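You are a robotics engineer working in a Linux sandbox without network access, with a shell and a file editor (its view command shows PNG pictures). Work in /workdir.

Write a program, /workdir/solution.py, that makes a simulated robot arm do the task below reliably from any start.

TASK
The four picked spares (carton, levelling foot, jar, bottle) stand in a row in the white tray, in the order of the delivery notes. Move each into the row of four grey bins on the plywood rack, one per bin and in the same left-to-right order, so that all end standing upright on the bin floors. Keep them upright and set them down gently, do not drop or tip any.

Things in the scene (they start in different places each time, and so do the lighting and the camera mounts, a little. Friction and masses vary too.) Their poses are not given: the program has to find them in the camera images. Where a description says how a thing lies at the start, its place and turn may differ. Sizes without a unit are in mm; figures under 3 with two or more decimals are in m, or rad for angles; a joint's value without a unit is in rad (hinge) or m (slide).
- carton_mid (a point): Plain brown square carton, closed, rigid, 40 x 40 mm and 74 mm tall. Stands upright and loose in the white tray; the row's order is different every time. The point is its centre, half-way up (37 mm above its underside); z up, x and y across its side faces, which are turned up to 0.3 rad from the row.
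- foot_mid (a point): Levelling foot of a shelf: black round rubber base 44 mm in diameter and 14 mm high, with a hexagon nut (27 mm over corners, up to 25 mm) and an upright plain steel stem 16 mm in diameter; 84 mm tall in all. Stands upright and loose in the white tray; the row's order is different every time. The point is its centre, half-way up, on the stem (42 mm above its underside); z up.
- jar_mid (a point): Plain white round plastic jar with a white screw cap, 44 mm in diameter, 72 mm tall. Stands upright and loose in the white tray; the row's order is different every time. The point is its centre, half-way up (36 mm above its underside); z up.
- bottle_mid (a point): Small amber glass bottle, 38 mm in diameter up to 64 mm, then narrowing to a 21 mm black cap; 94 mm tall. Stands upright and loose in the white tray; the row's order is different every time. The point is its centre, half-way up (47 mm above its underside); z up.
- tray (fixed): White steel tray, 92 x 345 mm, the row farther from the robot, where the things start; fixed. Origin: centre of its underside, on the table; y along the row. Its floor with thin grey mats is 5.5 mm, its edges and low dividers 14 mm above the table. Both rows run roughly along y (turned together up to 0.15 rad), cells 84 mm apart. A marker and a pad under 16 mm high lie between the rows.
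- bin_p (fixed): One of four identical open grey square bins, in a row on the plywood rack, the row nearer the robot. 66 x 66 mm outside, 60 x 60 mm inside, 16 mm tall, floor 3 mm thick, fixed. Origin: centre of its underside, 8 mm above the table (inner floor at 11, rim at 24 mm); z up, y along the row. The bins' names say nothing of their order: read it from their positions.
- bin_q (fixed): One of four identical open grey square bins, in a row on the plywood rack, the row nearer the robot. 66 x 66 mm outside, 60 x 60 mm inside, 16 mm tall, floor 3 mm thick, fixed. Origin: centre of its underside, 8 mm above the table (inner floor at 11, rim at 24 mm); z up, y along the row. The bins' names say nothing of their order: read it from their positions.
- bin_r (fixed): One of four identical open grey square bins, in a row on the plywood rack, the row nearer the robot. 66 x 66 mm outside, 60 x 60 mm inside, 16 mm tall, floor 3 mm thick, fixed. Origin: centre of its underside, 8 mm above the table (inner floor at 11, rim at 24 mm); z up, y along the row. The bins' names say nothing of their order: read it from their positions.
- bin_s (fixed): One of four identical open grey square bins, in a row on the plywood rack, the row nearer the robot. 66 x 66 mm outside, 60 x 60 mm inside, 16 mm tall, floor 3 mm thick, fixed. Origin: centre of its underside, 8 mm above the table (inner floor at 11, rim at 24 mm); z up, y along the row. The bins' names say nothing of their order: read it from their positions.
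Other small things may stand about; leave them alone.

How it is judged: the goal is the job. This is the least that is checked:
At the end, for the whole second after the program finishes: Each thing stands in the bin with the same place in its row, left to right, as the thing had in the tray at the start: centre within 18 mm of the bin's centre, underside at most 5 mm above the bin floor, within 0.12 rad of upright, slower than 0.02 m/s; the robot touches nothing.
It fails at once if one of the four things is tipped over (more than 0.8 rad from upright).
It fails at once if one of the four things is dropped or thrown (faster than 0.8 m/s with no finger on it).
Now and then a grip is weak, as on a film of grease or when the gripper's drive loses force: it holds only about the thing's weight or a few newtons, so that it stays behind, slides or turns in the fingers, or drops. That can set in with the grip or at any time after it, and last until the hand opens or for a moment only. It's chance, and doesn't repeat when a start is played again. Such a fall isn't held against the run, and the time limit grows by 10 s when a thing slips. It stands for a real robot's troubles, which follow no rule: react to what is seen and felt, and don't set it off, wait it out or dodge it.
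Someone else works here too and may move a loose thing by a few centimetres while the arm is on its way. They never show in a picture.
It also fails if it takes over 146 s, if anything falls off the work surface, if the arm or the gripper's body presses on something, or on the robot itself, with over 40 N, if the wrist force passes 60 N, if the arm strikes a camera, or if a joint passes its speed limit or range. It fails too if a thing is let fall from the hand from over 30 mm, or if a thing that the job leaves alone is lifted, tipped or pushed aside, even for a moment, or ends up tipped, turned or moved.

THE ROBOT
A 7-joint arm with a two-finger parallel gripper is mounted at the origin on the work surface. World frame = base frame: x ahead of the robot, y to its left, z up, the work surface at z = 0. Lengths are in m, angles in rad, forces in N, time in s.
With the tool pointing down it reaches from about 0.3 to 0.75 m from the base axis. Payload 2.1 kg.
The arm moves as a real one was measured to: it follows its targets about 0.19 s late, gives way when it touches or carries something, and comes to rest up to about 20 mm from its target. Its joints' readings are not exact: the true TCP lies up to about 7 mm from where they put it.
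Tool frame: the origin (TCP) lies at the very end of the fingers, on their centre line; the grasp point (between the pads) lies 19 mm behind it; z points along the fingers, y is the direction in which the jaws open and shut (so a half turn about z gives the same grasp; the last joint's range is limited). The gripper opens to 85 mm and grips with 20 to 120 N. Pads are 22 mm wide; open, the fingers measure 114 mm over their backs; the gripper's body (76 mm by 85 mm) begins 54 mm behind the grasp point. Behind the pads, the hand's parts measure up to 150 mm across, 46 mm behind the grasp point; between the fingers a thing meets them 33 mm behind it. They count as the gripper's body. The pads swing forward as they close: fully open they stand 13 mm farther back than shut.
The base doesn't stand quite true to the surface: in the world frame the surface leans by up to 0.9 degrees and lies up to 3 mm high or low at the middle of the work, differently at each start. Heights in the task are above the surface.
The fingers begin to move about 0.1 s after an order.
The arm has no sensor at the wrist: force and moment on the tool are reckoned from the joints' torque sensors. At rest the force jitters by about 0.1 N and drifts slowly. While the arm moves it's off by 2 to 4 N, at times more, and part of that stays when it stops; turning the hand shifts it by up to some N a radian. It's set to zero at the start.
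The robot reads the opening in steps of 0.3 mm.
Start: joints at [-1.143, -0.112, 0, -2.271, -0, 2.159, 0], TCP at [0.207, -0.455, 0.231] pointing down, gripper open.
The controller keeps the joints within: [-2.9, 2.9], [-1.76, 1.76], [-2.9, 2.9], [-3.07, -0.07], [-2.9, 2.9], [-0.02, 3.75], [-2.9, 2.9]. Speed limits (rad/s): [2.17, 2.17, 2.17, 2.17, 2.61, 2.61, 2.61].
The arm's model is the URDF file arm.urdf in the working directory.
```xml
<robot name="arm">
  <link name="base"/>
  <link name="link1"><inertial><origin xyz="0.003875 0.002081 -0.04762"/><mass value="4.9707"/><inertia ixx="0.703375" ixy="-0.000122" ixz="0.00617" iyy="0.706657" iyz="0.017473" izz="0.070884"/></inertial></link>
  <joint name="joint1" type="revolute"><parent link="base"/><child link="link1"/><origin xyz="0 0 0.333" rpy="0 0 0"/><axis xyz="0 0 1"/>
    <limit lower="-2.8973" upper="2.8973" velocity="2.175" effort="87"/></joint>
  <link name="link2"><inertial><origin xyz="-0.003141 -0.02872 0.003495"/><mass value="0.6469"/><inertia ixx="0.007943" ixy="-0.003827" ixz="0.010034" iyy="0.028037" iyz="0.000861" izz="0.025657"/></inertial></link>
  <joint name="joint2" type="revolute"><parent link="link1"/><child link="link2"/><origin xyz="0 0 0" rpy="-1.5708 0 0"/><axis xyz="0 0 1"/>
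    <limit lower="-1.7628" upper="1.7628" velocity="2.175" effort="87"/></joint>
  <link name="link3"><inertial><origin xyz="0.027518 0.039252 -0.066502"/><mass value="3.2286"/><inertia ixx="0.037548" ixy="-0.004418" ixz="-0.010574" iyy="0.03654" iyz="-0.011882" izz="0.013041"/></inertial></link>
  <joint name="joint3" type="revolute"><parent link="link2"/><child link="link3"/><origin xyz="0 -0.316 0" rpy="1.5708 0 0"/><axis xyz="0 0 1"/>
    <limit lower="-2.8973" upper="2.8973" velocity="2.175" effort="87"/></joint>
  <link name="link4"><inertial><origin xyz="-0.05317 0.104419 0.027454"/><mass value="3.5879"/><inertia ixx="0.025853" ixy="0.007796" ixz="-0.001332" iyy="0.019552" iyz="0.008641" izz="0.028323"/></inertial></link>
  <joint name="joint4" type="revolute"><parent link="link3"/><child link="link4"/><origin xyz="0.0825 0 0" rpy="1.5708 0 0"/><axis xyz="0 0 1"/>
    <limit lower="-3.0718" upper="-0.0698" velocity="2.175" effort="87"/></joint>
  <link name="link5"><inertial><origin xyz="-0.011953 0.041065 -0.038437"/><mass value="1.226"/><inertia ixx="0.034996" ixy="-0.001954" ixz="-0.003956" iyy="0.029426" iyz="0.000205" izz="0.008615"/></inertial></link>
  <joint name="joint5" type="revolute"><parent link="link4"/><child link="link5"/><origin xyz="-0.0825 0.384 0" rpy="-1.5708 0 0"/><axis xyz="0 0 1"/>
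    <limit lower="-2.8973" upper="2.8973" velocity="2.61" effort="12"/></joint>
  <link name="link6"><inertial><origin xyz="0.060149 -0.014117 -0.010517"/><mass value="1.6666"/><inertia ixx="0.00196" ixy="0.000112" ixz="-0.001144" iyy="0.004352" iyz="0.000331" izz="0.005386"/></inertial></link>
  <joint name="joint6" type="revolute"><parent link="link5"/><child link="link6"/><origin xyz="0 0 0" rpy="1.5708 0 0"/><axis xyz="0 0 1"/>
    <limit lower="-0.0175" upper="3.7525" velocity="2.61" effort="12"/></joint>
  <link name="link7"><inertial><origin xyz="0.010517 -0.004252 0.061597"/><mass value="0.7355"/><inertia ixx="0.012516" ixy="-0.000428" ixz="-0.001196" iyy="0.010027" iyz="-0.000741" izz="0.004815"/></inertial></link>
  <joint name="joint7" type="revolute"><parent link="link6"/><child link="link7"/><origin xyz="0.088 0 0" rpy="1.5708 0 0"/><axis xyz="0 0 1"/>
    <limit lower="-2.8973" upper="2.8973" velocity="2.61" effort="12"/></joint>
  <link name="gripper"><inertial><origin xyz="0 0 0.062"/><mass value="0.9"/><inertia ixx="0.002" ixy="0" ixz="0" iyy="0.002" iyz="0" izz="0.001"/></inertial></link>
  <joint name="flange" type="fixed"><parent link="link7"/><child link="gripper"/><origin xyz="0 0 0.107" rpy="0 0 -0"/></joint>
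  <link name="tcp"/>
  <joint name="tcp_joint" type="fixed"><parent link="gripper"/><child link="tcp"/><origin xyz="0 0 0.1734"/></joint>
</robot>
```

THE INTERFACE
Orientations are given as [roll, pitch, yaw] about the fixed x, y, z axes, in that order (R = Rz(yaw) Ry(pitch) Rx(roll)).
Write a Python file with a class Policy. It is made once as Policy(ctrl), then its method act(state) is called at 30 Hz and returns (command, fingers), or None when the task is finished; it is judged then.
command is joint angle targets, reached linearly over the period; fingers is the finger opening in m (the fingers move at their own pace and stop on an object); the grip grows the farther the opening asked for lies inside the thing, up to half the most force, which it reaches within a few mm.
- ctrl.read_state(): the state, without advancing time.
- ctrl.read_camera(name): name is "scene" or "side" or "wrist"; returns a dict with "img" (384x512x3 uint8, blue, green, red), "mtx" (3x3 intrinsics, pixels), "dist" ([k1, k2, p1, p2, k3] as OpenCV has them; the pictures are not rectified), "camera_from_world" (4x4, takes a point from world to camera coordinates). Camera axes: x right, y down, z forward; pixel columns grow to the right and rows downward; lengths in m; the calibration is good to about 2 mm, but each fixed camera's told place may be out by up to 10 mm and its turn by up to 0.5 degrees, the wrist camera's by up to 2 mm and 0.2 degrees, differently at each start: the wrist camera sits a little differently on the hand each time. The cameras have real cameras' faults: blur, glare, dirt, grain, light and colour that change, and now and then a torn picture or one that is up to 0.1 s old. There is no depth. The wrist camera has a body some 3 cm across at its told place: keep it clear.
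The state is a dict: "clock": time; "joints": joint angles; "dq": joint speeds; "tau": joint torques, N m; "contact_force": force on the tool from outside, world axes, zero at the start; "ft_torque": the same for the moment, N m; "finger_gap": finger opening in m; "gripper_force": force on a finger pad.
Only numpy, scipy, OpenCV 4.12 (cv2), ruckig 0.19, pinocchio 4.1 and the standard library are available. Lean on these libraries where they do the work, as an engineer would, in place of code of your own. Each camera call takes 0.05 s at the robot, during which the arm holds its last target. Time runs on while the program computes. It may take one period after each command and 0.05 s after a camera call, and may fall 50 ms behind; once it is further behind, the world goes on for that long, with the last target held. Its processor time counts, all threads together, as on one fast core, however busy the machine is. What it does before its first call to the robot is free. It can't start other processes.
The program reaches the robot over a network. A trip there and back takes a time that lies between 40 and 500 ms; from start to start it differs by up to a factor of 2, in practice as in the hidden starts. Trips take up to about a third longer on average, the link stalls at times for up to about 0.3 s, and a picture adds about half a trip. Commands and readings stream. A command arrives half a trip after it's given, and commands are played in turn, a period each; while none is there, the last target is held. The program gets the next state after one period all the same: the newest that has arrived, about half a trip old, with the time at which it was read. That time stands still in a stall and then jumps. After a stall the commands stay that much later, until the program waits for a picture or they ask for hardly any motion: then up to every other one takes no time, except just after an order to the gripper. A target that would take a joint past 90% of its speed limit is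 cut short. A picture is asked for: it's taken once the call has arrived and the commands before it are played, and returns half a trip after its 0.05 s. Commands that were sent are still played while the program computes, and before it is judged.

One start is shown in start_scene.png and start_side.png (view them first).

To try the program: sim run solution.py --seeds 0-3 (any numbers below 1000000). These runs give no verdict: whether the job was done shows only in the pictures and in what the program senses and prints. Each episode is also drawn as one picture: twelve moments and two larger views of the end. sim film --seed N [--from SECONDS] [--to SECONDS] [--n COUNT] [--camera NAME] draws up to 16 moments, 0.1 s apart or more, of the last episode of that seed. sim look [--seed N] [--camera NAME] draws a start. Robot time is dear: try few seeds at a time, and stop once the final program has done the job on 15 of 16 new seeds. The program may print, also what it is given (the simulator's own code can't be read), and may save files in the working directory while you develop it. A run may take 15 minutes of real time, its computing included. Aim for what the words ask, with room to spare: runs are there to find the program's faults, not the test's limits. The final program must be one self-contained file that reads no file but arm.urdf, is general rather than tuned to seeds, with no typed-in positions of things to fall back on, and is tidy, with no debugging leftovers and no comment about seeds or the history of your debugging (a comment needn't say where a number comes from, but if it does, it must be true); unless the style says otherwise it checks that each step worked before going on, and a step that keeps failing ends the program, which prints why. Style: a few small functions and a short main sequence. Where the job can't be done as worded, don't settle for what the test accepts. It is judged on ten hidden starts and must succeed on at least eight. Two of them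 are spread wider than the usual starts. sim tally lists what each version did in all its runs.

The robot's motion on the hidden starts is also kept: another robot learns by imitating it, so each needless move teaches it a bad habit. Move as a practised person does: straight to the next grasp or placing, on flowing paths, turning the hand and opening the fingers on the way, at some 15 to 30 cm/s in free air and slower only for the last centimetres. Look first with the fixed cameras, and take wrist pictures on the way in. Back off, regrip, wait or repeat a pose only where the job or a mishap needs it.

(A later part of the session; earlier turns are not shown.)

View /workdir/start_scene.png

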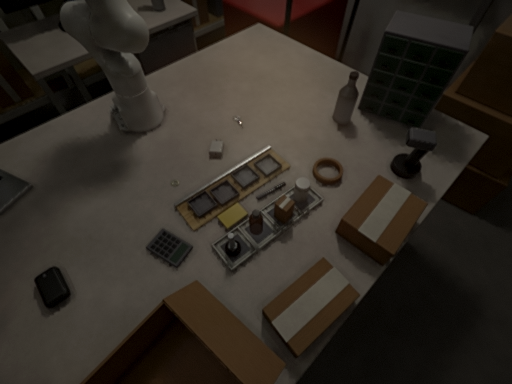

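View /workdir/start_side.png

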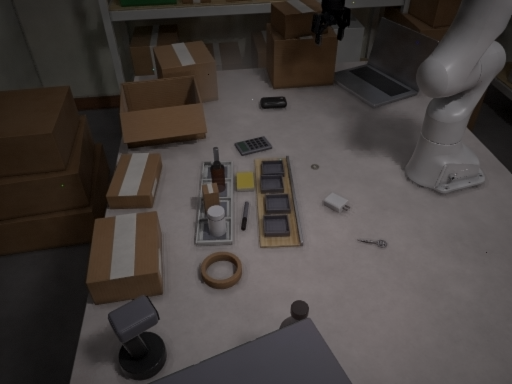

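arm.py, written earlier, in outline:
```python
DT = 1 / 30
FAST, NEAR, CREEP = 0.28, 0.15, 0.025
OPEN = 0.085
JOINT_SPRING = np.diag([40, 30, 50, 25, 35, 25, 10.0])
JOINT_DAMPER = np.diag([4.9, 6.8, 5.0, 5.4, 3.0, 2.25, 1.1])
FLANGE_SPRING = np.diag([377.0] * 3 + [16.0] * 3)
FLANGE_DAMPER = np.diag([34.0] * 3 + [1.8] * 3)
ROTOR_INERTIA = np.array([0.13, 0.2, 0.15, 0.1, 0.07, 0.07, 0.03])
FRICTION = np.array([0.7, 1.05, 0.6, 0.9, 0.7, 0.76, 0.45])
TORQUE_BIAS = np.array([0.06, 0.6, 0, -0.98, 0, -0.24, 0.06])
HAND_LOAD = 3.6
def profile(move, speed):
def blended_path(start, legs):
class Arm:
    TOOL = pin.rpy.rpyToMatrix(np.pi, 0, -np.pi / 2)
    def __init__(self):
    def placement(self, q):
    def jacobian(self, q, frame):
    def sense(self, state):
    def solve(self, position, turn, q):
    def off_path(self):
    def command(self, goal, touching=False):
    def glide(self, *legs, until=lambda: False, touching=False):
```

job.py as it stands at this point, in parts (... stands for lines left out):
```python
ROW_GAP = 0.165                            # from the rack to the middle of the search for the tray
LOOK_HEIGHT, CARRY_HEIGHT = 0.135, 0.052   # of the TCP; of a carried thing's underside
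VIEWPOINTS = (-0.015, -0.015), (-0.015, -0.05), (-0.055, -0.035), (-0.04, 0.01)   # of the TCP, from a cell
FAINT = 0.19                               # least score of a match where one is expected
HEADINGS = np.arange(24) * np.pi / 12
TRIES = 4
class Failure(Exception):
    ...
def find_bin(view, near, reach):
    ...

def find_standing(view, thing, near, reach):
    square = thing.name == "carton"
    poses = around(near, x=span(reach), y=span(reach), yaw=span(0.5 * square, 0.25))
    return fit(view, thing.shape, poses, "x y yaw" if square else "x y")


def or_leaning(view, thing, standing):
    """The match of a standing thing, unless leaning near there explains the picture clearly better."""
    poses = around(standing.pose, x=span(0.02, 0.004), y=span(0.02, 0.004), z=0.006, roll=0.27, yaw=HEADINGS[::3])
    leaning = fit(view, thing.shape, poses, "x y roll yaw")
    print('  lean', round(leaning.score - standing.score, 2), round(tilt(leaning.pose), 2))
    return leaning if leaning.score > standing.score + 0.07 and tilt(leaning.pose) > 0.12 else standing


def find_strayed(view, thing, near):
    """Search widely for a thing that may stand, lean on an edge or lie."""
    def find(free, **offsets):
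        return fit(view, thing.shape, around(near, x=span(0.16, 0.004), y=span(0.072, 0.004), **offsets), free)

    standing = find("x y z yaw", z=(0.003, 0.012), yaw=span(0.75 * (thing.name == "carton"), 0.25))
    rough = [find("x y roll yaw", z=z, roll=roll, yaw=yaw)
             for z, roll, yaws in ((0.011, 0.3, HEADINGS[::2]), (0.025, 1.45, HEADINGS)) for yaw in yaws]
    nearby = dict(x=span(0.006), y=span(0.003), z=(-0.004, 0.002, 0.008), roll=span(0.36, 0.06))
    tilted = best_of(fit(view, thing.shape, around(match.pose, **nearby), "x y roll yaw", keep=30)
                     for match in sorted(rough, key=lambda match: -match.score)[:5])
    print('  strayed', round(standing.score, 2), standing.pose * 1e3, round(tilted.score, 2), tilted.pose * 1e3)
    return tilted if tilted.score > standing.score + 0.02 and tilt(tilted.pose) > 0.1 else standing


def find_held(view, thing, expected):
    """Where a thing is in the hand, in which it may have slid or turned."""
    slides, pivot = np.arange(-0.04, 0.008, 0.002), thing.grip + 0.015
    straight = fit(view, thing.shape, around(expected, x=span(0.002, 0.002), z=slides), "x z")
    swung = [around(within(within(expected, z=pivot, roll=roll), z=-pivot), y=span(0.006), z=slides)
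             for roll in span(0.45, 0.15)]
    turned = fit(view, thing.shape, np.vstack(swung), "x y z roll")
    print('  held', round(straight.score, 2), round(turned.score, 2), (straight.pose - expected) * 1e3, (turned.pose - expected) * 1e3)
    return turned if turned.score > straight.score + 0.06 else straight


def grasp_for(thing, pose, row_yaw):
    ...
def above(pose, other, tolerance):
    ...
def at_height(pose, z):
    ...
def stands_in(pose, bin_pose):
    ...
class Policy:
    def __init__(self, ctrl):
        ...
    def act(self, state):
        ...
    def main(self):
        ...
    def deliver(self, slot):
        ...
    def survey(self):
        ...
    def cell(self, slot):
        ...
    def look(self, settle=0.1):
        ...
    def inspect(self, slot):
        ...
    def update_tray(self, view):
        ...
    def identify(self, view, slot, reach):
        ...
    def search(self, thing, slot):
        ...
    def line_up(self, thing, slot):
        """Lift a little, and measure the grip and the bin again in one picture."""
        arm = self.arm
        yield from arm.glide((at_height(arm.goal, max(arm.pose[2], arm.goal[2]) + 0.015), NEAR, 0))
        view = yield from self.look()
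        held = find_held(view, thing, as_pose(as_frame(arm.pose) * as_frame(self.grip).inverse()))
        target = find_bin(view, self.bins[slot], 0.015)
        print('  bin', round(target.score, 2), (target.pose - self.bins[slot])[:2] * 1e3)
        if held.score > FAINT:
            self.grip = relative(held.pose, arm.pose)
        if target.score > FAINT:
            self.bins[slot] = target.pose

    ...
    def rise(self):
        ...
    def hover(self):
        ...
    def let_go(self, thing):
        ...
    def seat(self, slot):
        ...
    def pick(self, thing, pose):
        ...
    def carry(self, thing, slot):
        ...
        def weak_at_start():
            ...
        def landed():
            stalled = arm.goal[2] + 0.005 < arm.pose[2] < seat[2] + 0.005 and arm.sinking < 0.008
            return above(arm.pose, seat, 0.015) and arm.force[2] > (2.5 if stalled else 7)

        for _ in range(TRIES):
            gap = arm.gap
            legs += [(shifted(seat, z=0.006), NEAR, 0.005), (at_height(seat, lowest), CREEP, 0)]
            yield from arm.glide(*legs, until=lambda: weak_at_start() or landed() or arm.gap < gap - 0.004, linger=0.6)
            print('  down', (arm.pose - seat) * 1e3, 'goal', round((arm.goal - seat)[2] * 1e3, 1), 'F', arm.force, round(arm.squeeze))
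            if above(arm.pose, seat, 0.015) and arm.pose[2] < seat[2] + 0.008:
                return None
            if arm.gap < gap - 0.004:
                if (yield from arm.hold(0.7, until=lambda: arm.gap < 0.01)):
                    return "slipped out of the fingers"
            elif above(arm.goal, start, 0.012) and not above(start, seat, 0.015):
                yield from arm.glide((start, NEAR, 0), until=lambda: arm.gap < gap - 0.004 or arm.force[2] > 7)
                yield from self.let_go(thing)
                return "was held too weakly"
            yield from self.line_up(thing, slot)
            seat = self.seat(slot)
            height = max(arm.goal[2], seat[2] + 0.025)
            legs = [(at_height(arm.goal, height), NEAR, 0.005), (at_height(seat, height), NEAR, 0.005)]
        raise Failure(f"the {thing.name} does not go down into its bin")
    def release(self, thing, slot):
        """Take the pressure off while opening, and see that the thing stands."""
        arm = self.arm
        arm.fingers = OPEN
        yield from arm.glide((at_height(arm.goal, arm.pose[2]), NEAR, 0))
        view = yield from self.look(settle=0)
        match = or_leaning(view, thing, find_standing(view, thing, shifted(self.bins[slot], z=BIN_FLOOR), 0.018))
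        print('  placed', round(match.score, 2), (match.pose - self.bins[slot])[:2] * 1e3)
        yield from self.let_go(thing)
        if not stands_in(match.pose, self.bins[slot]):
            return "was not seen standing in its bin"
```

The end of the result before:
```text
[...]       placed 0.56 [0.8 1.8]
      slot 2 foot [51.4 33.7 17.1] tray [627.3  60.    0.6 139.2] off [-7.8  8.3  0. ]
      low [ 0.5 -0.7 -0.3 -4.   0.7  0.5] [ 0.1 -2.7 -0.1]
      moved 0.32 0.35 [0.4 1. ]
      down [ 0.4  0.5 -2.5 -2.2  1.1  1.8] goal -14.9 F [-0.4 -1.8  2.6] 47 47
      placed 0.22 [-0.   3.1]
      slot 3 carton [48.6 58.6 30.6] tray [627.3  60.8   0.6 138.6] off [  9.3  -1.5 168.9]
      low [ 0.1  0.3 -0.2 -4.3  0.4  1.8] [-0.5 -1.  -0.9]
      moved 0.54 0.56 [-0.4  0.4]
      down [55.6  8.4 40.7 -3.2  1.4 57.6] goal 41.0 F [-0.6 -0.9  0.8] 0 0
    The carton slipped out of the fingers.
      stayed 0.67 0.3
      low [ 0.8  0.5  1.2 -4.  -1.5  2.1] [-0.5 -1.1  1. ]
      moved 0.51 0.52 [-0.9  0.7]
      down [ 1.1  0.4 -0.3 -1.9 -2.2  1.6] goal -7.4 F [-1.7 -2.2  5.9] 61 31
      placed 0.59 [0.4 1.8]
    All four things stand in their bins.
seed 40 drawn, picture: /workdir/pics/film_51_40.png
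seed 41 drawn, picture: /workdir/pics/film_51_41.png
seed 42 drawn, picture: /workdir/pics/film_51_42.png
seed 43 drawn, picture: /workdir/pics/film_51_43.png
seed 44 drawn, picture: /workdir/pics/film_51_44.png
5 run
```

```bash
cd /workdir; cat > ends.py <<'E'
import cv2,sys,numpy as np
T=[]
for f in sys.argv[2:]:
    im=cv2.resize(cv2.imread(f)[795:1005,780:1020],None,fx=2,fy=2,interpolation=cv2.INTER_CUBIC);im=np.clip(im*(230/np.percentile(im,98)),0,255).astype('u1')
    cv2.putText(im,f.split('_')[-1][:-4],(5,400),0,1,(0,0,255),2);T.append(im)
while len(T)%4:T.append(T[0]*0)
cv2.imwrite(sys.argv[1],np.vstack([np.hstack(T[i:i+4]) for i in range(0,len(T),4)]))
E
python3 ends.py v0.png pics/film_51_4?.png
```

View /workdir/v0.png

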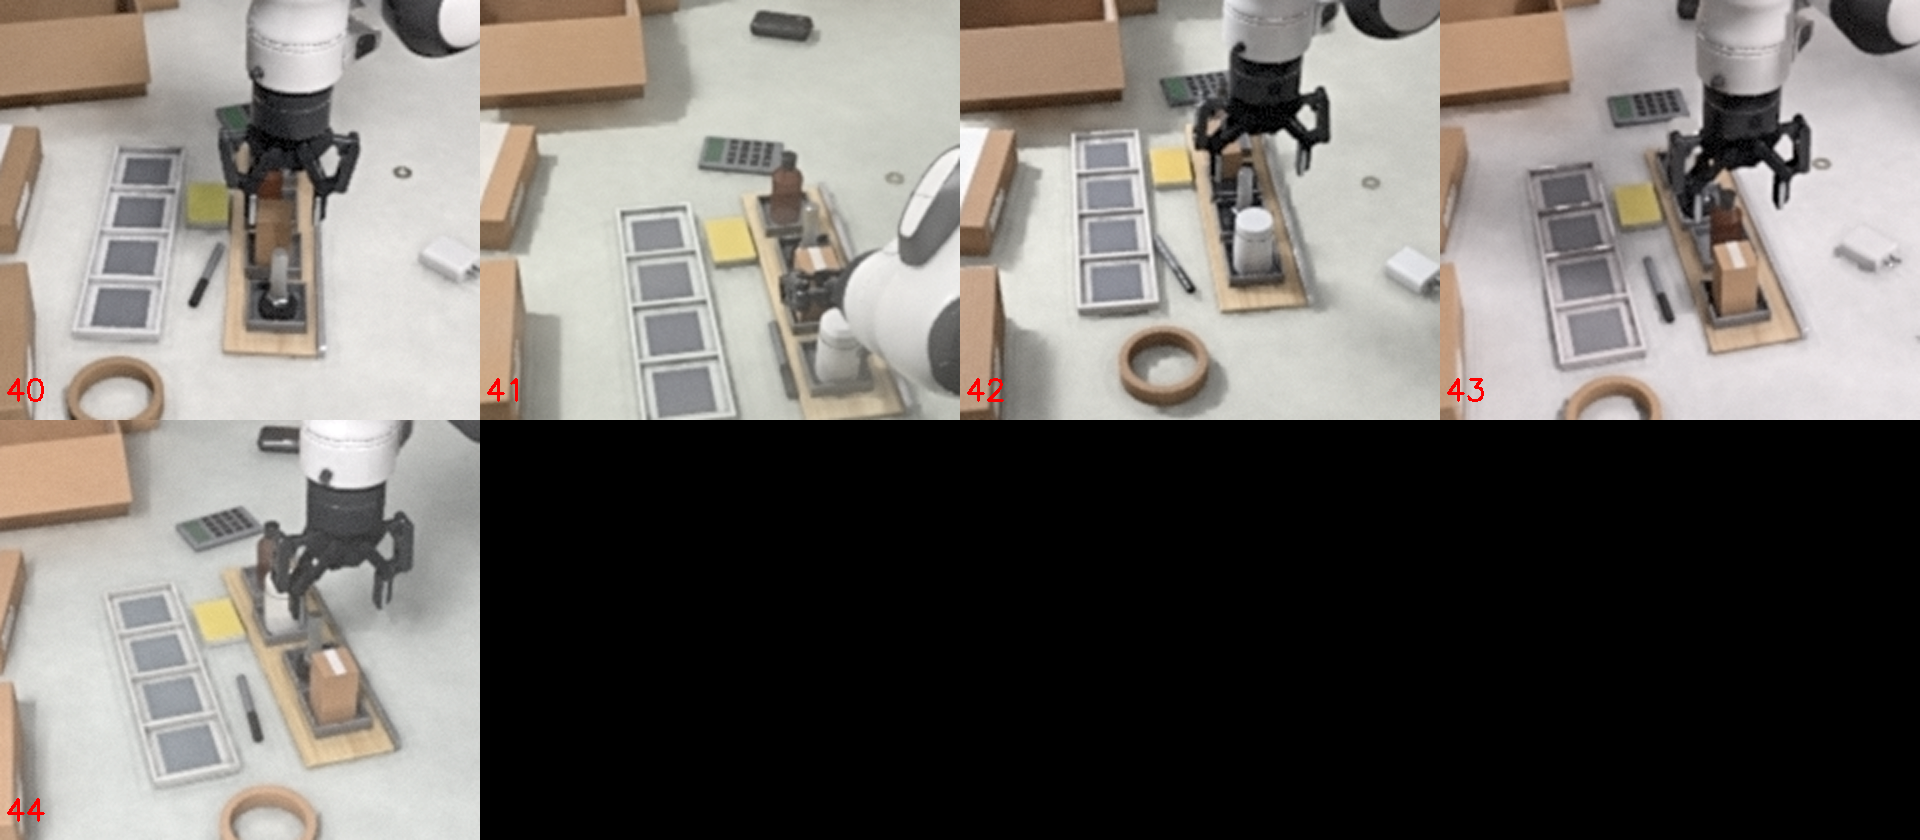

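```bash
cd /workdir; python3 - <<'E'
def sub(a,b):
    global s
    assert a in s,a
    s=s.replace(a,b)
def between(a,b,new):
    global s
    i=s.index(a);j=s.index(b,i);s=s[:i]+new+s[j:]
s=open('job.py').read()
between("def or_leaning","def find_strayed","")
sub('''"""Lift a little, and measure the grip and the bin again in one picture."""''','''"""Lift until the bin shows past the thing, and measure the grip and the bin again."""''')
sub("        yield from arm.glide((at_height(arm.goal, max(arm.pose[2], arm.goal[2]) + 0.015), NEAR, 0))","        height = max(arm.goal[2], arm.pose[2] + 0.015, self.seat(slot)[2] + 0.065)\n        yield from arm.glide((at_height(arm.goal, height), NEAR, 0))")
sub('''            height = max(arm.goal[2], seat[2] + 0.025)
            legs = [(at_height(arm.goal, height), NEAR, 0.005), (at_height(seat, height), NEAR, 0.005),
                    (shifted(seat, z=0.006), 2 * CREEP, 0.003)]''','''            legs = [(at_height(seat, arm.goal[2]), NEAR, 0.005), (shifted(seat, z=0.006), NEAR / 2, 0.003)]''')
sub("(retry or arm.pose[2]","(retry >= 2 or arm.pose[2]")
sub("straight.score + 0.06","straight.score + 0.045")
sub("self.seat(slot)[2] + 0.005","self.seat(slot)[2] + 0.007")
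sub("        if landed_high:\n            match = or_leaning(view, thing, match)\n","")
sub('''        if not stands_in(match.pose, self.bins[slot]):
            return "was not seen standing in its bin"''','''        if landed_high or not stands_in(match.pose, self.bins[slot]):
            return "may not be standing on its bin's floor"''')
sub("        lowest = seat[2] - 0.025\n","        lowest, gap = seat[2] - 0.025, arm.gap\n")
open('job.py','w').write(s)
s=open('vis.py').read()
sub('''"yaw"


class''','''"yaw"


class''')
sub('''    """Refine the best of the candidate poses along the free axes."""''','''    """Refine the best of the candidate poses along the free axes, by a shrinking random search."""''')
open('vis.py','w').write(s)
E
cat vis.py arm.py job.py | grep -v "^ *print('  " > solution.py; python3 -c "import solution"; wc -l solution.py; awk 'length>120' solution.py; cat solution.py
```

```text
738 solution.py
"""Move the four spares from the tray into the bins, keeping their order.

The fixed cameras find the two rows. A wrist picture above each slot then places the thing and its
bin, by fitting their outlines and colours. The thing is gripped from above, carried low, lowered
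until the bin's floor is felt, and checked in a picture as the hand opens.
"""
from collections import deque, namedtuple

import cv2
import numpy as np
import pinocchio as pin
import ruckig
from scipy.interpolate import make_interp_spline
from scipy.optimize import linear_sum_assignment
from scipy.spatial.transform import Rotation

cv2.setNumThreads(1)

# ---------------------------------------------------------------- shapes

PITCH, TRAY_FLOOR, RACK_TOP, BIN_FLOOR = 0.084, 0.0055, 0.008, 0.011
UP = np.array([0.0, 0.0, 1.0])

# Colours as (log brightness, log red/blue), both relative to the table's.
WHITE, GREY, STEEL, BLACK = (0.1, 0), (-0.35, -0.12), (-0.15, -0.04), (-0.9, -0.02)
BROWN, AMBER, WOOD = (-0.3, 0.42), (-0.7, 0.23), (-0.15, 0.42)
ANY_CHANGE, BRIGHTER, REDDER = (0, 0), (1, 0), (0, 1.5)

# edges: rows of point, the normals of the two faces that meet there, 1 for a sharp edge or 0 for one
# that shows only in outline, and how the colour changes outward. spots: rows of point, colour.
Shape = namedtuple("Shape", "edges spots")
# width: where it is gripped. grip: height of the TCP above its underside.
Thing = namedtuple("Thing", "name width grip shape")


def rectangle(wx, wy, z, y=0.0, facing=1, sharp=1, change=ANY_CHANGE, n=6):
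    """Edge points of a level rectangle that bounds a face looking up or down."""
    return [np.r_[(out + s * np.cross(UP, out)) * [wx / 2, wy / 2, 0] + [0, y, z], out, facing * UP, sharp, change]
            for out in np.array([[1, 0, 0], [0, 1, 0], [-1, 0, 0], [0, -1, 0]]) for s in np.linspace(-0.85, 0.85, n)]


def box(width, height):
    uprights = [np.r_[x * width / 2, y * width / 2, z * height, x, 0, 0, 0, y, 0, 1, ANY_CHANGE]
                for x in (-1, 1) for y in (-1, 1) for z in (0.25, 0.5, 0.75)]
    return rectangle(width, width, height) + rectangle(width, width, 0, facing=-1) + uprights


def cylinder(diameter, z0, z1, sharp_top=1, change=ANY_CHANGE, hidden=None, n=20):
    """Edge points of an upright cylinder, without the ring at the height `hidden`."""
    rows = []
    for i in range(n):
        a, out, b = (np.array([np.cos(t), np.sin(t), 0]) for t in np.array([i - 0.5, i, i + 0.5]) * 2 * np.pi / n)
        point = out * diameter / 2
        rows += [np.r_[point + z0 * UP, out, -UP, 1, change], np.r_[point + z1 * UP, out, UP, sharp_top, change]]
        rows += [np.r_[point + z * UP, a, b, 0, change] for z in np.arange(z0 + 0.006, z1, 0.009)]
    return [row for row in rows if row[2] != hidden]


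def spots(colour, radius, z, y=0.0, n=4):
    """Points of one colour, evenly spaced round a level circle."""
    angles = (np.arange(n) + 0.5) * 2 * np.pi / n
    return [[radius * np.cos(a), y + radius * np.sin(a), z, *colour] for a in angles]


def shape(edges, coloured):
    return Shape(np.vstack(edges).astype("f4"), np.vstack(coloured).astype("f4"))


CELLS = (np.arange(4) - 1.5) * PITCH
TRAY = shape([rectangle(0.092, 0.345, 0.014, n=10)]
             + [rectangle(0.084, 0.080, 0.014, y, n=4) for y in CELLS]
             + [rectangle(0.059, 0.059, TRAY_FLOOR, y, change=BRIGHTER) for y in CELLS],
             [spots(GREY, 0.035, TRAY_FLOOR, y) + spots(WHITE, 0.048, TRAY_FLOOR, y) for y in CELLS])
BIN = shape([rectangle(0.066, 0.066, 0.024, sharp=0, change=REDDER, n=12),
             rectangle(0.066, 0.066, RACK_TOP, facing=-1, change=REDDER, n=12),
             rectangle(0.060, 0.060, 0.024, change=BRIGHTER, n=8)], [spots(GREY, 0.034, 0.024)])
THINGS = [
    Thing("carton", 0.040, 0.034, shape(
        [box(0.040, 0.074)],
        [spots(BROWN, 0.019, 0.074), spots(BROWN, 0.023, 0.006)])),
    Thing("foot", 0.016, 0.043, shape(
        [cylinder(0.044, 0, 0.010, 0, BRIGHTER, n=24), cylinder(0.016, 0.025, 0.084, hidden=0.025, n=12)],
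        [spots(BLACK, 0.018, 0.010, n=8), spots(STEEL, 0.003, 0.080, n=2)])),
    Thing("jar", 0.044, 0.032, shape(
        [cylinder(0.044, 0, 0.058, hidden=0.058), cylinder(0.042, 0.060, 0.072)],
        [spots(WHITE, 0.016, 0.070, n=6), spots(WHITE, 0.016, 0.012)])),
    Thing("bottle", 0.038, 0.049, shape(
        [cylinder(0.038, 0, 0.064, 0), cylinder(0.021, 0.078, 0.094, n=14)],
        [spots(AMBER, 0.015, 0.055, n=6), spots(AMBER, 0.012, 0.010), spots(BLACK, 0.005, 0.090)])),
]


# ---------------------------------------------------------------- vision
# A pose is [x, y, z, roll, pitch, yaw]; a thing's is that of the centre of its underside.

AXES = "x", "y", "z", "roll", "pitch", "yaw"


class Match(namedtuple("Match", "score pose rival", defaults=[0.0])):
    """A fitted pose, its score, and the best score of the places that were tried besides."""

    @property
    def clear(self):
        return self.score > 0.16 and self.rival < 0.86 * self.score - 0.04


def rotation(pose):
    return Rotation.from_euler("xyz", pose[..., 3:]).as_matrix()


def as_frame(pose):
    return pin.SE3(rotation(pose), pose[:3])


def as_pose(frame):
    """The yaw is given within the turn that the last joint covers."""
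    roll, pitch, yaw = pin.rpy.matrixToRpy(frame.rotation)
    return np.r_[frame.translation, roll, pitch, (yaw + np.pi / 2) % (2 * np.pi) - np.pi / 2]


def within(pose, x=0.0, y=0.0, z=0.0, roll=0.0, pitch=0.0, yaw=0.0):
    """The world pose of one that is given in another pose's own axes."""
    return as_pose(as_frame(pose) * as_frame(np.array([x, y, z, roll, pitch, yaw])))


def relative(pose, other):
    """The other pose in this pose's own axes."""
    return as_pose(as_frame(pose).inverse() * as_frame(other))


def tilt(pose):
    return np.arccos(np.cos(pose[3]) * np.cos(pose[4]))


def shifted(pose, x=0.0, y=0.0, z=0.0):
    """The pose moved along its own level axes and straight up."""
    c, s = np.cos(pose[5]), np.sin(pose[5])
    return pose + [c * x - s * y, s * x + c * y, z, 0, 0, 0]


class View:
    """A picture, as maps of colour and of edge direction that can be read at world points."""

    def __init__(self, camera, correction=np.eye(4), last_row=383):
        self.camera, self.last_row = camera, last_row
        self.from_world = (camera["camera_from_world"] @ correction)[:3].astype("f4")
        image = cv2.GaussianBlur(camera["img"].astype("f4"), (0, 0), 0.8)
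        dark, light = map(float, np.percentile(image[::4, ::4], (8, 75)))
        log = cv2.log(np.maximum(image - 0.5 * dark, 0) + 0.15 * (light - dark) + 1)
        colour = cv2.transform(log, np.array([[1 / 3, 1 / 3, 1 / 3], [-1, 0, 1]]))
        gx, gy = (cv2.Sobel(colour, -1, *d, scale=1 / 8) for d in ((1, 0), (0, 1)))
        usual = 0.006 + cv2.blur(np.hypot(gx[..., 0], gy[..., 0]), (31, 31))
        self.slopes = cv2.merge([gx, gy]) / usual[..., None]
        patch = colour[40:230:4, 60:450:4].reshape(-1, 2)
        plain = patch[patch[:, 1] <= np.percentile(patch[:, 1], 60)]
        self.colour = colour - np.percentile(plain, 60, axis=0).astype("f4")

    def pixels(self, p):
        """Pixel columns and rows of points given in camera axes, as (..., 3, n)."""
        mtx, (k1, k2) = self.camera["mtx"].astype("f4"), np.float32(self.camera["dist"][:2])
        x, y = p[..., 0, :] / p[..., 2, :], p[..., 1, :] / p[..., 2, :]
        r2 = np.minimum(x * x + y * y, 3)
        k = 1 + r2 * (k1 + k2 * r2)
        return x * k * mtx[0, 0] + mtx[0, 2], y * k * mtx[1, 1] + mtx[1, 2]

    def fade_unchanged(self, before):
        """Weaken the edges that an earlier view from nearly the same place also shows."""
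        table_to_pixels = [v.camera["mtx"] @ v.from_world[:, [0, 1, 3]] for v in (self, before)]
        old = cv2.warpPerspective(before.slopes, table_to_pixels[0] @ np.linalg.inv(table_to_pixels[1]),
                                  self.slopes.shape[1::-1])
        change, total = (cv2.blur(x.sum(-1), (5, 5)) for x in ((self.slopes - old) ** 2, self.slopes ** 2 + old ** 2))
        self.slopes *= np.minimum(1, change / (total + 1e-6))[..., None]

    def scores(self, model, poses):
        """How well the model's edges and colours match the picture at each pose: about 0.5 if it is there."""
        return np.hstack([self.score_batch(model, poses[i:i + 200]) for i in range(0, len(poses), 200)])

    def score_batch(self, model, poses):
        turn = self.from_world[:, :3] @ rotation(poses).astype("f4")
        origin = (poses[:, :3].astype("f4") @ self.from_world[:, :3].T + self.from_world[:, 3])[..., None]
        point, normal_a, normal_b, sharp, change = np.split(model.edges.T, [3, 6, 9, 10])
        tangent = np.cross(normal_b, normal_a, axis=0)
        tangent /= np.linalg.norm(tangent, axis=0)
        eye = -(turn * origin).sum(1)
        a, b = (eye @ n > (n * point).sum(0) for n in (normal_a, normal_b))
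        shown = (a ^ b) | (a & (sharp > 0))
        point, tangent, change, b, shown = (x.compress(shown.any(0), 1) for x in (point, tangent, change, b, shown))

        u, v = self.pixels(turn @ point + origin)
        du, dv = self.pixels(turn @ (point + 0.001 * tangent) + origin)
        du, dv = du - u, dv - v
        length = np.sqrt(du * du + dv * dv + 1e-9)
        gx, gy = np.split(np.array(cv2.split(cv2.remap(self.slopes, u, v, cv2.INTER_LINEAR))), 2)
        across, along = gy * du - gx * dv, abs(gx * du + gy * dv).sum(0)
        signed = across[0] * change[0] + across[1] * change[1]
        across = np.where(change.any(0), np.where(b, signed, -signed), abs(across).sum(0))
        match = (across - along) / (length + abs(across) + along)
        weight = shown * length * np.where((v > 0) & (v < self.last_row), np.float32(1), np.float32(0))
        outline = (match * weight).sum(1) / np.maximum(weight.sum(1), 0.7 * (shown * length).sum(1))

        u, v = self.pixels(turn @ model.spots[:, :3].T + origin)
        seen = cv2.remap(self.colour, u, v, cv2.INTER_LINEAR, borderValue=(3, 0))
        likeness = np.exp(-(seen - model.spots[:, 3:]) ** 2 @ np.float32([2, 14]))
        return (outline + 0.1) * (1 - 0.55 + 0.55 * likeness.mean(1))


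def around(pose, **offsets):
    """Every combination of the offsets (x, y, z, roll, pitch, yaw) from a pose, along its level axes."""
    mesh = np.meshgrid(*(offsets.get(axis, 0.0) for axis in AXES))
    moves = np.stack(mesh, -1).reshape(-1, 6)
    moves[:, :3] = moves[:, :3] @ pin.rpy.rpyToMatrix(0, 0, pose[5]).T
    return pose + moves


def span(reach, step=0.003):
    return np.arange(-round(reach / step), round(reach / step) + 1) * step


def fit(view, model, candidates, free, keep=6):
    """Refine the best of the candidate poses along the free axes, by a shrinking random search."""
    spread = np.array([0.002, 0.002, 0.002, 0.06, 0.06, 0.003 / abs(model.edges[:, 1]).max()])
    spread *= [axis in free.split() for axis in AXES]
    rng = np.random.default_rng(0)
    first = view.scores(model, candidates)
    poses, scores = candidates, first
    for shrink in 0.75 ** np.arange(8):
        best = poses[np.argsort(-scores)[:keep]]
        poses = np.r_[best, np.repeat(best, 9, axis=0) + rng.normal(size=(9 * keep, 6)) * spread * shrink]
        scores = view.scores(model, poses)
    pose = poses[scores.argmax()]
    elsewhere = np.linalg.norm((candidates - pose)[:, :2], axis=1) > 0.008
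    return Match(float(scores.max()), pose, first[elsewhere].max(initial=0))


def best_of(matches):
    return max(matches, key=lambda match: match.score)


def find_rack(views):
    """Match a plan of the plywood rack and its dark bins to the table seen from above."""
    step = 0.005
    x, y = np.mgrid[-11:12, -42:43] * step
    plan = np.zeros(x.shape + (2,), "f4")
    plan[(abs(x) < 0.051) & (abs(y) < 0.186)] = WOOD
    plan[(abs(x) < 0.034) & (abs(y[..., None] - CELLS).min(-1) < 0.034)] = (-0.7, -0.1)
    x, y = np.mgrid[0.2:0.8:step, -0.55:0.55:step]
    found = []
    for yaw in np.arange(-0.28, 0.29, 0.04):
        table = pin.rpy.rpyToMatrix(0, 0, yaw) @ np.stack([x, y, np.full_like(x, 0.015)], 1)
        above = sum(cv2.remap(v.colour, *v.pixels(v.from_world[:, :3] @ table.astype("f4") + v.from_world[:, 3:]),
                              cv2.INTER_LINEAR) for v in views)
        _, score, _, (j, i) = cv2.minMaxLoc(cv2.matchTemplate(above, plan, cv2.TM_CCOEFF_NORMED))
        found.append(Match(score, np.r_[table[i + 11, :2, j + 42], 0, 0, 0, yaw]))
    return best_of(found)


# ---------------------------------------------------------------- motion

DT = 1 / 30
FAST, NEAR, CREEP = 0.28, 0.15, 0.025
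JOINT_SPEED = 1.25
OPEN = 0.085

# The arm behaves as springs and dampers at the joints and at the flange, with dry friction.
JOINT_SPRING = np.diag([40, 30, 50, 25, 35, 25, 10.0])
JOINT_DAMPER = np.diag([5.0, 6.3, 5.0, 5.3, 3.0, 2.05, 0.95])
FLANGE_SPRING = np.diag([340.0] * 3 + [13.0] * 3)
FLANGE_DAMPER = np.diag([28.0] * 3 + [1.55] * 3)
ROTOR_INERTIA = np.array([0.15, 0.25, 0.15, 0.12, 0.07, 0.07, 0.035])
FRICTION = np.array([0.66, 1.03, 0.6, 0.85, 0.55, 0.77, 0.41])
TORQUE_BIAS = np.array([0.06, 0.35, 0, -0.72, 0.02, -0.17, 0.06])
HAND_LOAD, THING_LOAD = 2.8, 1.0
READING_OFFSET = np.array([0, 0, 0, 0, 0.026, -0.005, -0.005])  # calibrated with the wrist camera


def distance(move):
    """Length of a change of pose, a radian counting as 20 to 25 cm."""
    return np.linalg.norm(move * [1, 1, 1, 0.25, 0.25, 0.2], axis=-1)


def profile(move, speed):
    """Steps, one per period, of a straight jerk-limited move from rest to rest."""
    length = max(distance(move), 1e-6)
    leg, trajectory = ruckig.InputParameter(1), ruckig.Trajectory(1)
    leg.target_position, leg.max_velocity, leg.max_acceleration, leg.max_jerk = [length], [speed], [0.9], [6.0]
    ruckig.Ruckig(1).calculate(leg, trajectory)
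    covered = [trajectory.at_time(t)[0][0] for t in np.arange(0, trajectory.duration + DT, DT)]
    return np.outer(np.diff(covered) / length, move)


def blended_path(start, legs):
    """Poses along legs of (target, speed, blend): the next leg starts `blend` short of the target."""
    steps, first, corner = np.zeros((0, 6)), 0, start
    for target, speed, blend in legs:
        leg = profile(target - corner, speed)
        steps = np.pad(steps, ((0, max(0, first + len(leg) - len(steps))), (0, 0)))
        steps[first:first + len(leg)] += leg
        first += np.sum(np.cumsum(distance(leg[::-1])) >= blend)
        corner = target
    return start + np.cumsum(steps, axis=0)


class Arm:
    """Steers the TCP through poses; roll = pitch = 0 is down, with the jaws along the pose's x.

    The methods that take time are generators that yield one command per period.
    """

    TOOL = pin.rpy.rpyToMatrix(np.pi, 0, -np.pi / 2)

    def __init__(self):
        self.model = pin.buildModelFromUrdf("arm.urdf")
        self.data = self.model.createData()
        self.tcp, self.flange = self.model.getFrameId("tcp"), self.model.getFrameId("gripper")
< truncated lines 316-443 >
...ore > there + 0.06 and not above(anywhere.pose, pose, 0.005)


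def find_strayed(view, thing, near):
    """Search widely for a thing that may stand, lean on an edge or lie."""
    def find(free, **offsets):
        return fit(view, thing.shape, around(near, x=span(0.16, 0.004), y=span(0.072, 0.004), **offsets), free)

    standing = find("x y z yaw", z=(0.003, 0.012), yaw=span(0.75 * (thing.name == "carton"), 0.25))
    rough = [find("x y roll yaw", z=z, roll=roll, yaw=yaw)
             for z, roll, yaws in ((0.011, 0.3, HEADINGS[::2]), (0.025, 1.45, HEADINGS)) for yaw in yaws]
    nearby = dict(x=span(0.006), y=span(0.003), z=(-0.004, 0.002, 0.008), roll=span(0.36, 0.06))
    tilted = best_of(fit(view, thing.shape, around(match.pose, **nearby), "x y roll yaw", keep=30)
                     for match in sorted(rough, key=lambda match: -match.score)[:5])
    return tilted if tilted.score > standing.score + 0.02 and tilt(tilted.pose) > 0.18 else standing


def find_held(view, thing, expected):
    """Where a thing is in the hand, in which it may have slid or turned."""
    slides, pivot = np.arange(-0.044, 0.008, 0.002), thing.grip + 0.015
    straight = fit(view, thing.shape, around(expected, x=span(0.002, 0.002), z=slides), "x z")
    swung = [around(within(within(expected, z=pivot, roll=roll), z=-pivot), y=span(0.006), z=slides)
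             for roll in span(0.45, 0.15)]
    turned = fit(view, thing.shape, np.vstack(swung), "x y z roll")
    return turned if turned.score > straight.score + 0.045 else straight


def lies(pose):
    return tilt(pose) > 0.8


def squared(thing, pose, row_yaw):
    """The same placement of a symmetric thing, with its y axis along the row or, if it lies, upward."""
    toward = rotation(pose).T @ (UP if lies(pose) else [-np.sin(row_yaw), np.cos(row_yaw), 0])
    spin = np.arctan2(-toward[0], toward[1])
    return within(pose, yaw=np.round(spin / (np.pi / 2)) * np.pi / 2 if thing.name == "carton" else spin)


def above(pose, other, tolerance):
    return np.linalg.norm((pose - other)[:2]) < tolerance


def at_height(pose, z):
    return shifted(pose, z=z - pose[2])


def fits(thing, gap):
    return -0.006 < gap - thing.width < 0.003


def stands_in(pose, bin_pose):
    return tilt(pose) < 0.1 and above(pose, bin_pose, 0.016)


class Policy:
    def __init__(self, ctrl):
        self.ctrl, self.arm = ctrl, Arm()
        self.tray = self.bins = None       # poses; slots count from the robot's right
        self.evidence = np.zeros((4, 4))   # for each slot, of its holding each of THINGS
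        self.lookout = None                # the hand's pose for viewing the present slot
        self.first_view = None             # from there, before the thing was touched
        self.first_score = None            # of the thing in that view
        self.grip = None                   # the hand's pose in the held thing's axes
        self.job = self.main()

    def act(self, state):
        self.arm.sense(state)
        return next(self.job, None)

    def main(self):
        try:
            self.survey()
            for slot in range(4):
                yield from self.deliver(slot)
            yield from self.arm.glide(self.rise())
            print("All four things stand in their bins.")
        except Failure as why:
            print("Stopped:", why)

    def deliver(self, slot):
        """Move one slot's thing to its bin, looking for it afresh after each mishap."""
        thing, pose = yield from self.inspect(slot)
        for _ in range(TRIES):
            mishap = ((yield from self.pick(thing, pose))
                      or (yield from self.carry(thing, slot))
                      or (yield from self.release(thing, slot)))
            if not mishap:
                return
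            print(f"The {thing.name} {mishap}.")
            if mishap != HELD_WEAKLY:
                pose = yield from self.search(thing, slot)
            if stands_in(pose, self.bins[slot]):
                return
        raise Failure(f"the {thing.name} is not in its bin after {TRIES} tries")

    # ---- looking

    def survey(self):
        """Find both rows roughly, and a first guess at the order, with the fixed cameras."""
        for _ in range(TRIES):
            views = [View(self.ctrl.read_camera(name)) for name in ("scene", "side")]
            rack = find_rack(views)
            poses = around(rack.pose, x=ROW_GAP + span(0.036, 0.004), y=span(0.052, 0.004), yaw=span(0.05, 0.05))
            trays = [fit(view, TRAY, poses, "x y yaw") for view in views]
            if rack.score > 0.35 and best_of(trays).score > 0.12:
                break
        else:
            raise Failure("the fixed cameras do not show the rack and the tray")
        agree = distance(trays[0].pose - trays[1].pose) < 0.035
        self.tray = np.mean([tray.pose for tray in trays], axis=0) if agree else best_of(trays).pose
        self.bins = around(np.r_[rack.pose[:5], self.tray[5]], y=CELLS)
        for slot, y in enumerate(CELLS):
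            poses = around(trays[0].pose, x=span(0.015), y=y + span(0.015), z=TRAY_FLOOR)
            self.evidence[slot] = [0.5 * agree * views[0].scores(thing.shape, poses).max() for thing in THINGS]

    def cell(self, slot):
        return shifted(self.tray, y=CELLS[slot], z=TRAY_FLOOR)

    def look(self, settle=0.1):
        yield from self.arm.hold(settle)
        picture = self.ctrl.read_camera("wrist")
        self.arm.sense(self.ctrl.read_state())
        return View(picture, self.arm.told_from_true(), PALM_ROW)

    def inspect(self, slot):
        """From above a slot, find its bin and its thing: (thing, pose). If unclear, shift the view."""
        for x, y in VIEWPOINTS:
            self.lookout = shifted(self.tray, x, CELLS[slot] + y, LOOK_HEIGHT)
            yield from self.hover()
            view = yield from self.look()
            self.update_tray(view)
            target = find_bin(view, self.bins[slot], 0.036)
            kind, match = self.identify(view, slot, 0.042 if (x, y) == VIEWPOINTS[0] else 0.07)
            if match.clear and target.score > FAINT:
                self.bins[slot], self.evidence[slot + 1:, kind] = target.pose, -np.inf
                self.first_view, self.first_score = view, match.score
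                return THINGS[kind], match.pose
        raise Failure(f"{'bin' if match.clear else 'thing'} {slot + 1} from the right cannot be made out")

    def update_tray(self, view):
        """Fit the tray, whose size in the picture gives the table's height."""
        tray = fit(view, TRAY, around(self.tray, x=span(0.021), y=span(0.021)), "x y z yaw")
        if tray.clear:
            self.tray = at_height(tray.pose, 0.6 * tray.pose[2] + 0.4 * self.tray[2])
            self.bins[:, 2:] = self.tray[2:]

    def identify(self, view, slot, reach):
        """Which of the remaining things is in a slot, on all the evidence so far, and its match."""
        left = np.flatnonzero(np.isfinite(self.evidence[slot]))
        matches = {kind: find_standing(view, THINGS[kind], self.cell(slot), reach) for kind in left}
        self.evidence[slot, left] += [match.score - match.rival for match in matches.values()]
        kind = linear_sum_assignment(-self.evidence[slot:])[1][0]
        return kind, matches[kind]

    def search(self, thing, slot):
        """Find a thing after a mishap: in its cell if it stayed there, or else where the view has changed."""
        yield from self.hover()
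        for _ in range(TRIES):
            view = yield from self.look()
            stayed = find_standing(view, thing, self.cell(slot), 0.042)
            if stayed.clear and stayed.score > 0.75 * self.first_score:
                return stayed.pose
            view.fade_unchanged(self.first_view)
            strayed = find_strayed(view, thing, shifted(self.tray, -0.1, CELLS[slot]))
            if stayed.clear and stayed.score > strayed.score - 0.08 and lies(strayed.pose):
                return stayed.pose
            if strayed.score > (0.35 if lies(strayed.pose) else FAINT):
                return strayed.pose
        raise Failure(f"the {thing.name} cannot be found")

    def line_up(self, thing, slot):
        """Lift until the bin shows past the thing, and measure the grip and the bin again."""
        arm = self.arm
        height = max(arm.goal[2], arm.pose[2] + 0.015, self.seat(slot)[2] + 0.065)
        yield from arm.glide((at_height(arm.goal, height), NEAR, 0))
        view = yield from self.look()
        held = find_held(view, thing, as_pose(as_frame(arm.pose) * as_frame(self.grip).inverse()))
        target = find_bin(view, self.bins[slot], 0.015)
        if held.score > FAINT:
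            self.grip = relative(held.pose, arm.pose)
        if target.score > FAINT:
            self.bins[slot] = target.pose

    # ---- moving

    def rise(self):
        """A leg straight up, which an upright hand may leave once its fingers are clear of the things."""
        goal = self.arm.goal
        return at_height(goal, max(goal[2], self.tray[2] + LOOK_HEIGHT)), FAST, 0.04 if tilt(goal) < 0.1 else 0.01

    def hover(self):
        """Go over everything to the lookout, opening the hand and giving up height mostly near the end."""
        cruise = at_height(self.lookout, max(self.lookout[2], self.arm.goal[2] - 0.04))
        self.arm.fingers = OPEN
        yield from self.arm.glide(self.rise(), (cruise, FAST, 0.12), (self.lookout, FAST, 0))

    def let_go(self, thing):
        self.arm.fingers = min(OPEN, thing.width + 0.04)
        if not (yield from self.arm.hold(3.0, until=lambda: self.arm.gap > thing.width + 0.006)):
            raise Failure("the hand does not open")

    def seat(self, slot):
        """The hand's pose with the held thing standing in the middle of its bin."""
        return within(shifted(self.bins[slot], z=BIN_FLOOR), *self.grip)

    def approach(self, thing, pose):
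        """The hand's poses above a thing and on it."""
        arm = self.arm
        if not lies(pose):
            grasp = within(pose, z=thing.grip)
            return within(grasp, z=(arm.goal[2] - grasp[2]) / np.cos(tilt(grasp))), grasp
        # Held at a slant, the thing comes upright with the hand leaning over the bins that are still empty.
        for slant in (1.0, 1.2):
            grasp = within(within(pose, z=0.052, roll=-slant), z=-0.011)
            grasp = grasp if 0 < grasp[5] < np.pi else within(grasp, yaw=np.pi)
            entry = at_height(grasp, arm.goal[2])
            if arm.reaches(entry) and arm.reaches(grasp):
                return entry, grasp
        raise Failure(f"the {thing.name} lies where the hand cannot stand it up")

    # ---- handling: each step returns what went wrong, or None

    def pick(self, thing, pose):
        """Go down round the thing and close, checking in a picture meanwhile that it is still there."""
        arm, pose = self.arm, squared(thing, pose, self.tray[5])
        entry, grasp = self.approach(thing, pose)
        arm.fingers = thing.width + (0.018 if lies(pose) else 0.036)
        blocked = yield from arm.glide((entry, FAST, 0.025), (grasp, NEAR, 0), until=lambda: arm.force[2] > 10)
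        arm.fingers = 0.0
        view = yield from self.look()
        if lies(pose):
            pose = fit(view, thing.shape, around(pose, x=span(0.009), y=span(0.009)), "x y z roll yaw").pose
            grasp = arm.pose
        elif blocked or arm.force[2] > 10 or has_moved(view, thing, pose):
            yield from self.let_go(thing)
            return "is not where it was seen"
        self.grip = relative(pose, grasp) * [0, 1, 1, 1, 0, 1]
        yield from arm.hold(1.5, until=lambda: arm.squeeze > FIRM or arm.gap < thing.width + 0.002)
        firm = yield from arm.hold(0.6, until=lambda: arm.squeeze > FIRM and fits(thing, arm.gap))
        if not firm:
            mishap = HELD_WEAKLY if fits(thing, arm.gap) else "was missed by the fingers"
            yield from self.let_go(thing)
            return mishap

    def carry(self, thing, slot):
        """Take the thing in one arc down to its bin's floor; if it slides or lands high, look and go on."""
        arm, start, seat, began = self.arm, self.arm.goal, self.seat(slot), self.arm.clock
        lowest, gap = seat[2] - 0.025, arm.gap
        height = max(start[2] + 0.04, seat[2] - BIN_FLOOR + CARRY_HEIGHT + 0.07 * tilt(seat))
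        legs = [(at_height(start, height), FAST, 0.02), (at_height(seat, height), FAST, 0.015),
                (shifted(seat, z=0.006), NEAR, 0.005)]

        def weak_at_start(reach=0.003):
            return arm.weakest < WEAK and above(arm.goal, start, reach) and arm.clock < began + 1.0

        def slid():
            return arm.gap < gap - 0.004 or arm.weakest < WEAK and arm.squeeze > FIRM

        def landed():
            stalled = arm.goal[2] + 0.005 < arm.pose[2] < seat[2] + 0.005 and arm.sinking < 0.008
            return arm.clock > began + 0.8 and above(arm.pose, seat, 0.015) and arm.force[2] > (2.5 if stalled else 7)

        for retry in range(TRIES):
            gap, arm.weakest = arm.gap, arm.squeeze
            yield from arm.glide(*legs, (at_height(seat, lowest), CREEP, 0),
                                 until=lambda: weak_at_start() or slid() or landed(), linger=0.6)
            if weak_at_start(0.015):
                return (yield from self.put_back(thing, start))
            if landed() and (retry >= 2 or arm.pose[2] < seat[2] + 0.008):
                return None
            if arm.gap < gap - 0.004 and (yield from arm.hold(0.7, until=lambda: arm.gap < 0.01)):
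                return "slipped out of the fingers"
            print(f"The {thing.name} slid in the fingers or did not land as expected.")
            yield from self.line_up(thing, slot)
            if arm.gap < 0.01:
                return "slipped out of the fingers"
            seat = self.seat(slot)
            legs = [(at_height(seat, arm.goal[2]), NEAR, 0.005), (shifted(seat, z=0.006), NEAR / 2, 0.003)]
        raise Failure(f"the {thing.name} does not go down into its bin")

    def put_back(self, thing, start):
        arm = self.arm
        yield from arm.glide((start, NEAR, 0), until=lambda: not fits(thing, arm.gap) or arm.force[2] > 7)
        mishap = HELD_WEAKLY if fits(thing, arm.gap) else "slipped out of the fingers"
        yield from self.let_go(thing)
        return mishap

    def release(self, thing, slot):
        """Take the pressure off while opening, and see that the thing stands."""
        arm = self.arm
        arm.fingers, landed_high = OPEN, arm.pose[2] > self.seat(slot)[2] + 0.007
        yield from arm.glide((at_height(arm.goal, arm.pose[2]), NEAR, 0))
        view = yield from self.look(settle=0)
        match = find_standing(view, thing, shifted(self.bins[slot], z=BIN_FLOOR), 0.018)
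        yield from self.let_go(thing)
        if landed_high or not stands_in(match.pose, self.bins[slot]):
            return "may not be standing on its bin's floor"
```

```bash
cd /workdir; python3 - <<'E'
def sub(a,b):
    global s
    assert a in s,a
    s=s.replace(a,b)
s=open('vis.py').read()
sub("(1 - 0.55 + 0.55","(0.45 + 0.55")
sub("        above = sum(","        plane = sum(");sub("matchTemplate(above,","matchTemplate(plane,")
sub("        turn = self.from_world[:, :3] @ rot","        # Which edges face the camera.\n        turn = self.from_world[:, :3] @ rot")
sub("        u, v = self.pixels(turn @ point + origin)","        # The picture should change across each of them, and not along it.\n        u, v = self.pixels(turn @ point + origin)")
sub("        u, v = self.pixels(turn @ model.spots","        # A spot outside the picture matches no colour.\n        u, v = self.pixels(turn @ model.spots")
open('vis.py','w').write(s)
s=open('job.py').read()
sub("lowest, gap = seat[2] - 0.025, arm.gap","lowest, gap, in_air = seat[2] - 0.025, arm.gap, 0.0")
sub("            return arm.clock > began + 0.8 and above(arm.pose, seat, 0.015) and arm.force[2] > (2.5 if stalled else 7)","            pressing = arm.force[2] > in_air + (2.5 if stalled else 7)\n            return pressing and arm.clock > began + 0.8 and above(arm.pose, seat, 0.015)")
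sub("            seat = self.seat(slot)\n","            seat, in_air = self.seat(slot), max(0.0, arm.force[2])\n")
open('job.py','w').write(s)
E
cat vis.py arm.py job.py | grep -v "^ *print('  " > solution.py; sim run solution.py --seeds 100-107 | grep -v printed
```

```text
seed 100: ran (27.02 s, 0.29 s of it while the program computed)
  peaks (forces smoothed over 0.04 s; joint_speed as a share of its limit): {'wrist_N': 6.51, 'joint_speed': 0.5}
    All four things stand in their bins.
seed 101: ran (28.5 s, 0.3 s of it while the program computed)
  peaks (forces smoothed over 0.04 s; joint_speed as a share of its limit): {'wrist_N': 9.66, 'joint_speed': 0.51}
    All four things stand in their bins.
seed 102: ran (27.91 s, 0.34 s of it while the program computed)
  peaks (forces smoothed over 0.04 s; joint_speed as a share of its limit): {'wrist_N': 7.31, 'joint_speed': 0.49}
    All four things stand in their bins.
seed 103: ran (29.96 s, 0.31 s of it while the program computed)
  peaks (forces smoothed over 0.04 s; joint_speed as a share of its limit): {'wrist_N': 12.86, 'joint_speed': 0.58}
    All four things stand in their bins.
seed 104: ran (29.62 s, 0.29 s of it while the program computed)
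  peaks (forces smoothed over 0.04 s; joint_speed as a share of its limit): {'wrist_N': 12.53, 'joint_speed': 0.51}
    The carton was held too weakly.
    All four things stand in their bins.
seed 105: ran (30.27 s, 0.28 s of it while the program computed)
  peaks (forces smoothed over 0.04 s; joint_speed as a share of its limit): {'wrist_N': 7.93, 'joint_speed': 0.54}
    All four things stand in their bins.
seed 106: ran (31.56 s, 0.32 s of it while the program computed)
  peaks (forces smoothed over 0.04 s; joint_speed as a share of its limit): {'wrist_N': 9.28, 'joint_speed': 0.53}
    The carton slid in the fingers or did not land as expected.
    All four things stand in their bins.
seed 107: ran (31.37 s, 0.32 s of it while the program computed)
  peaks (forces smoothed over 0.04 s; joint_speed as a share of its limit): {'wrist_N': 14.02, 'joint_speed': 0.51}
    The bottle was held too weakly.
    All four things stand in their bins.
seed 100 drawn, picture: /workdir/pics/film_59_100.png
seed 101 drawn, picture: /workdir/pics/film_59_101.png
seed 102 drawn, picture: /workdir/pics/film_59_102.png
seed 103 drawn, picture: /workdir/pics/film_59_103.png
seed 104 drawn, picture: /workdir/pics/film_59_104.png
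seed 105 drawn, picture: /workdir/pics/film_59_105.png
seed 106 drawn, picture: /workdir/pics/film_59_106.png
seed 107 drawn, picture: /workdir/pics/film_59_107.png
8 run
```

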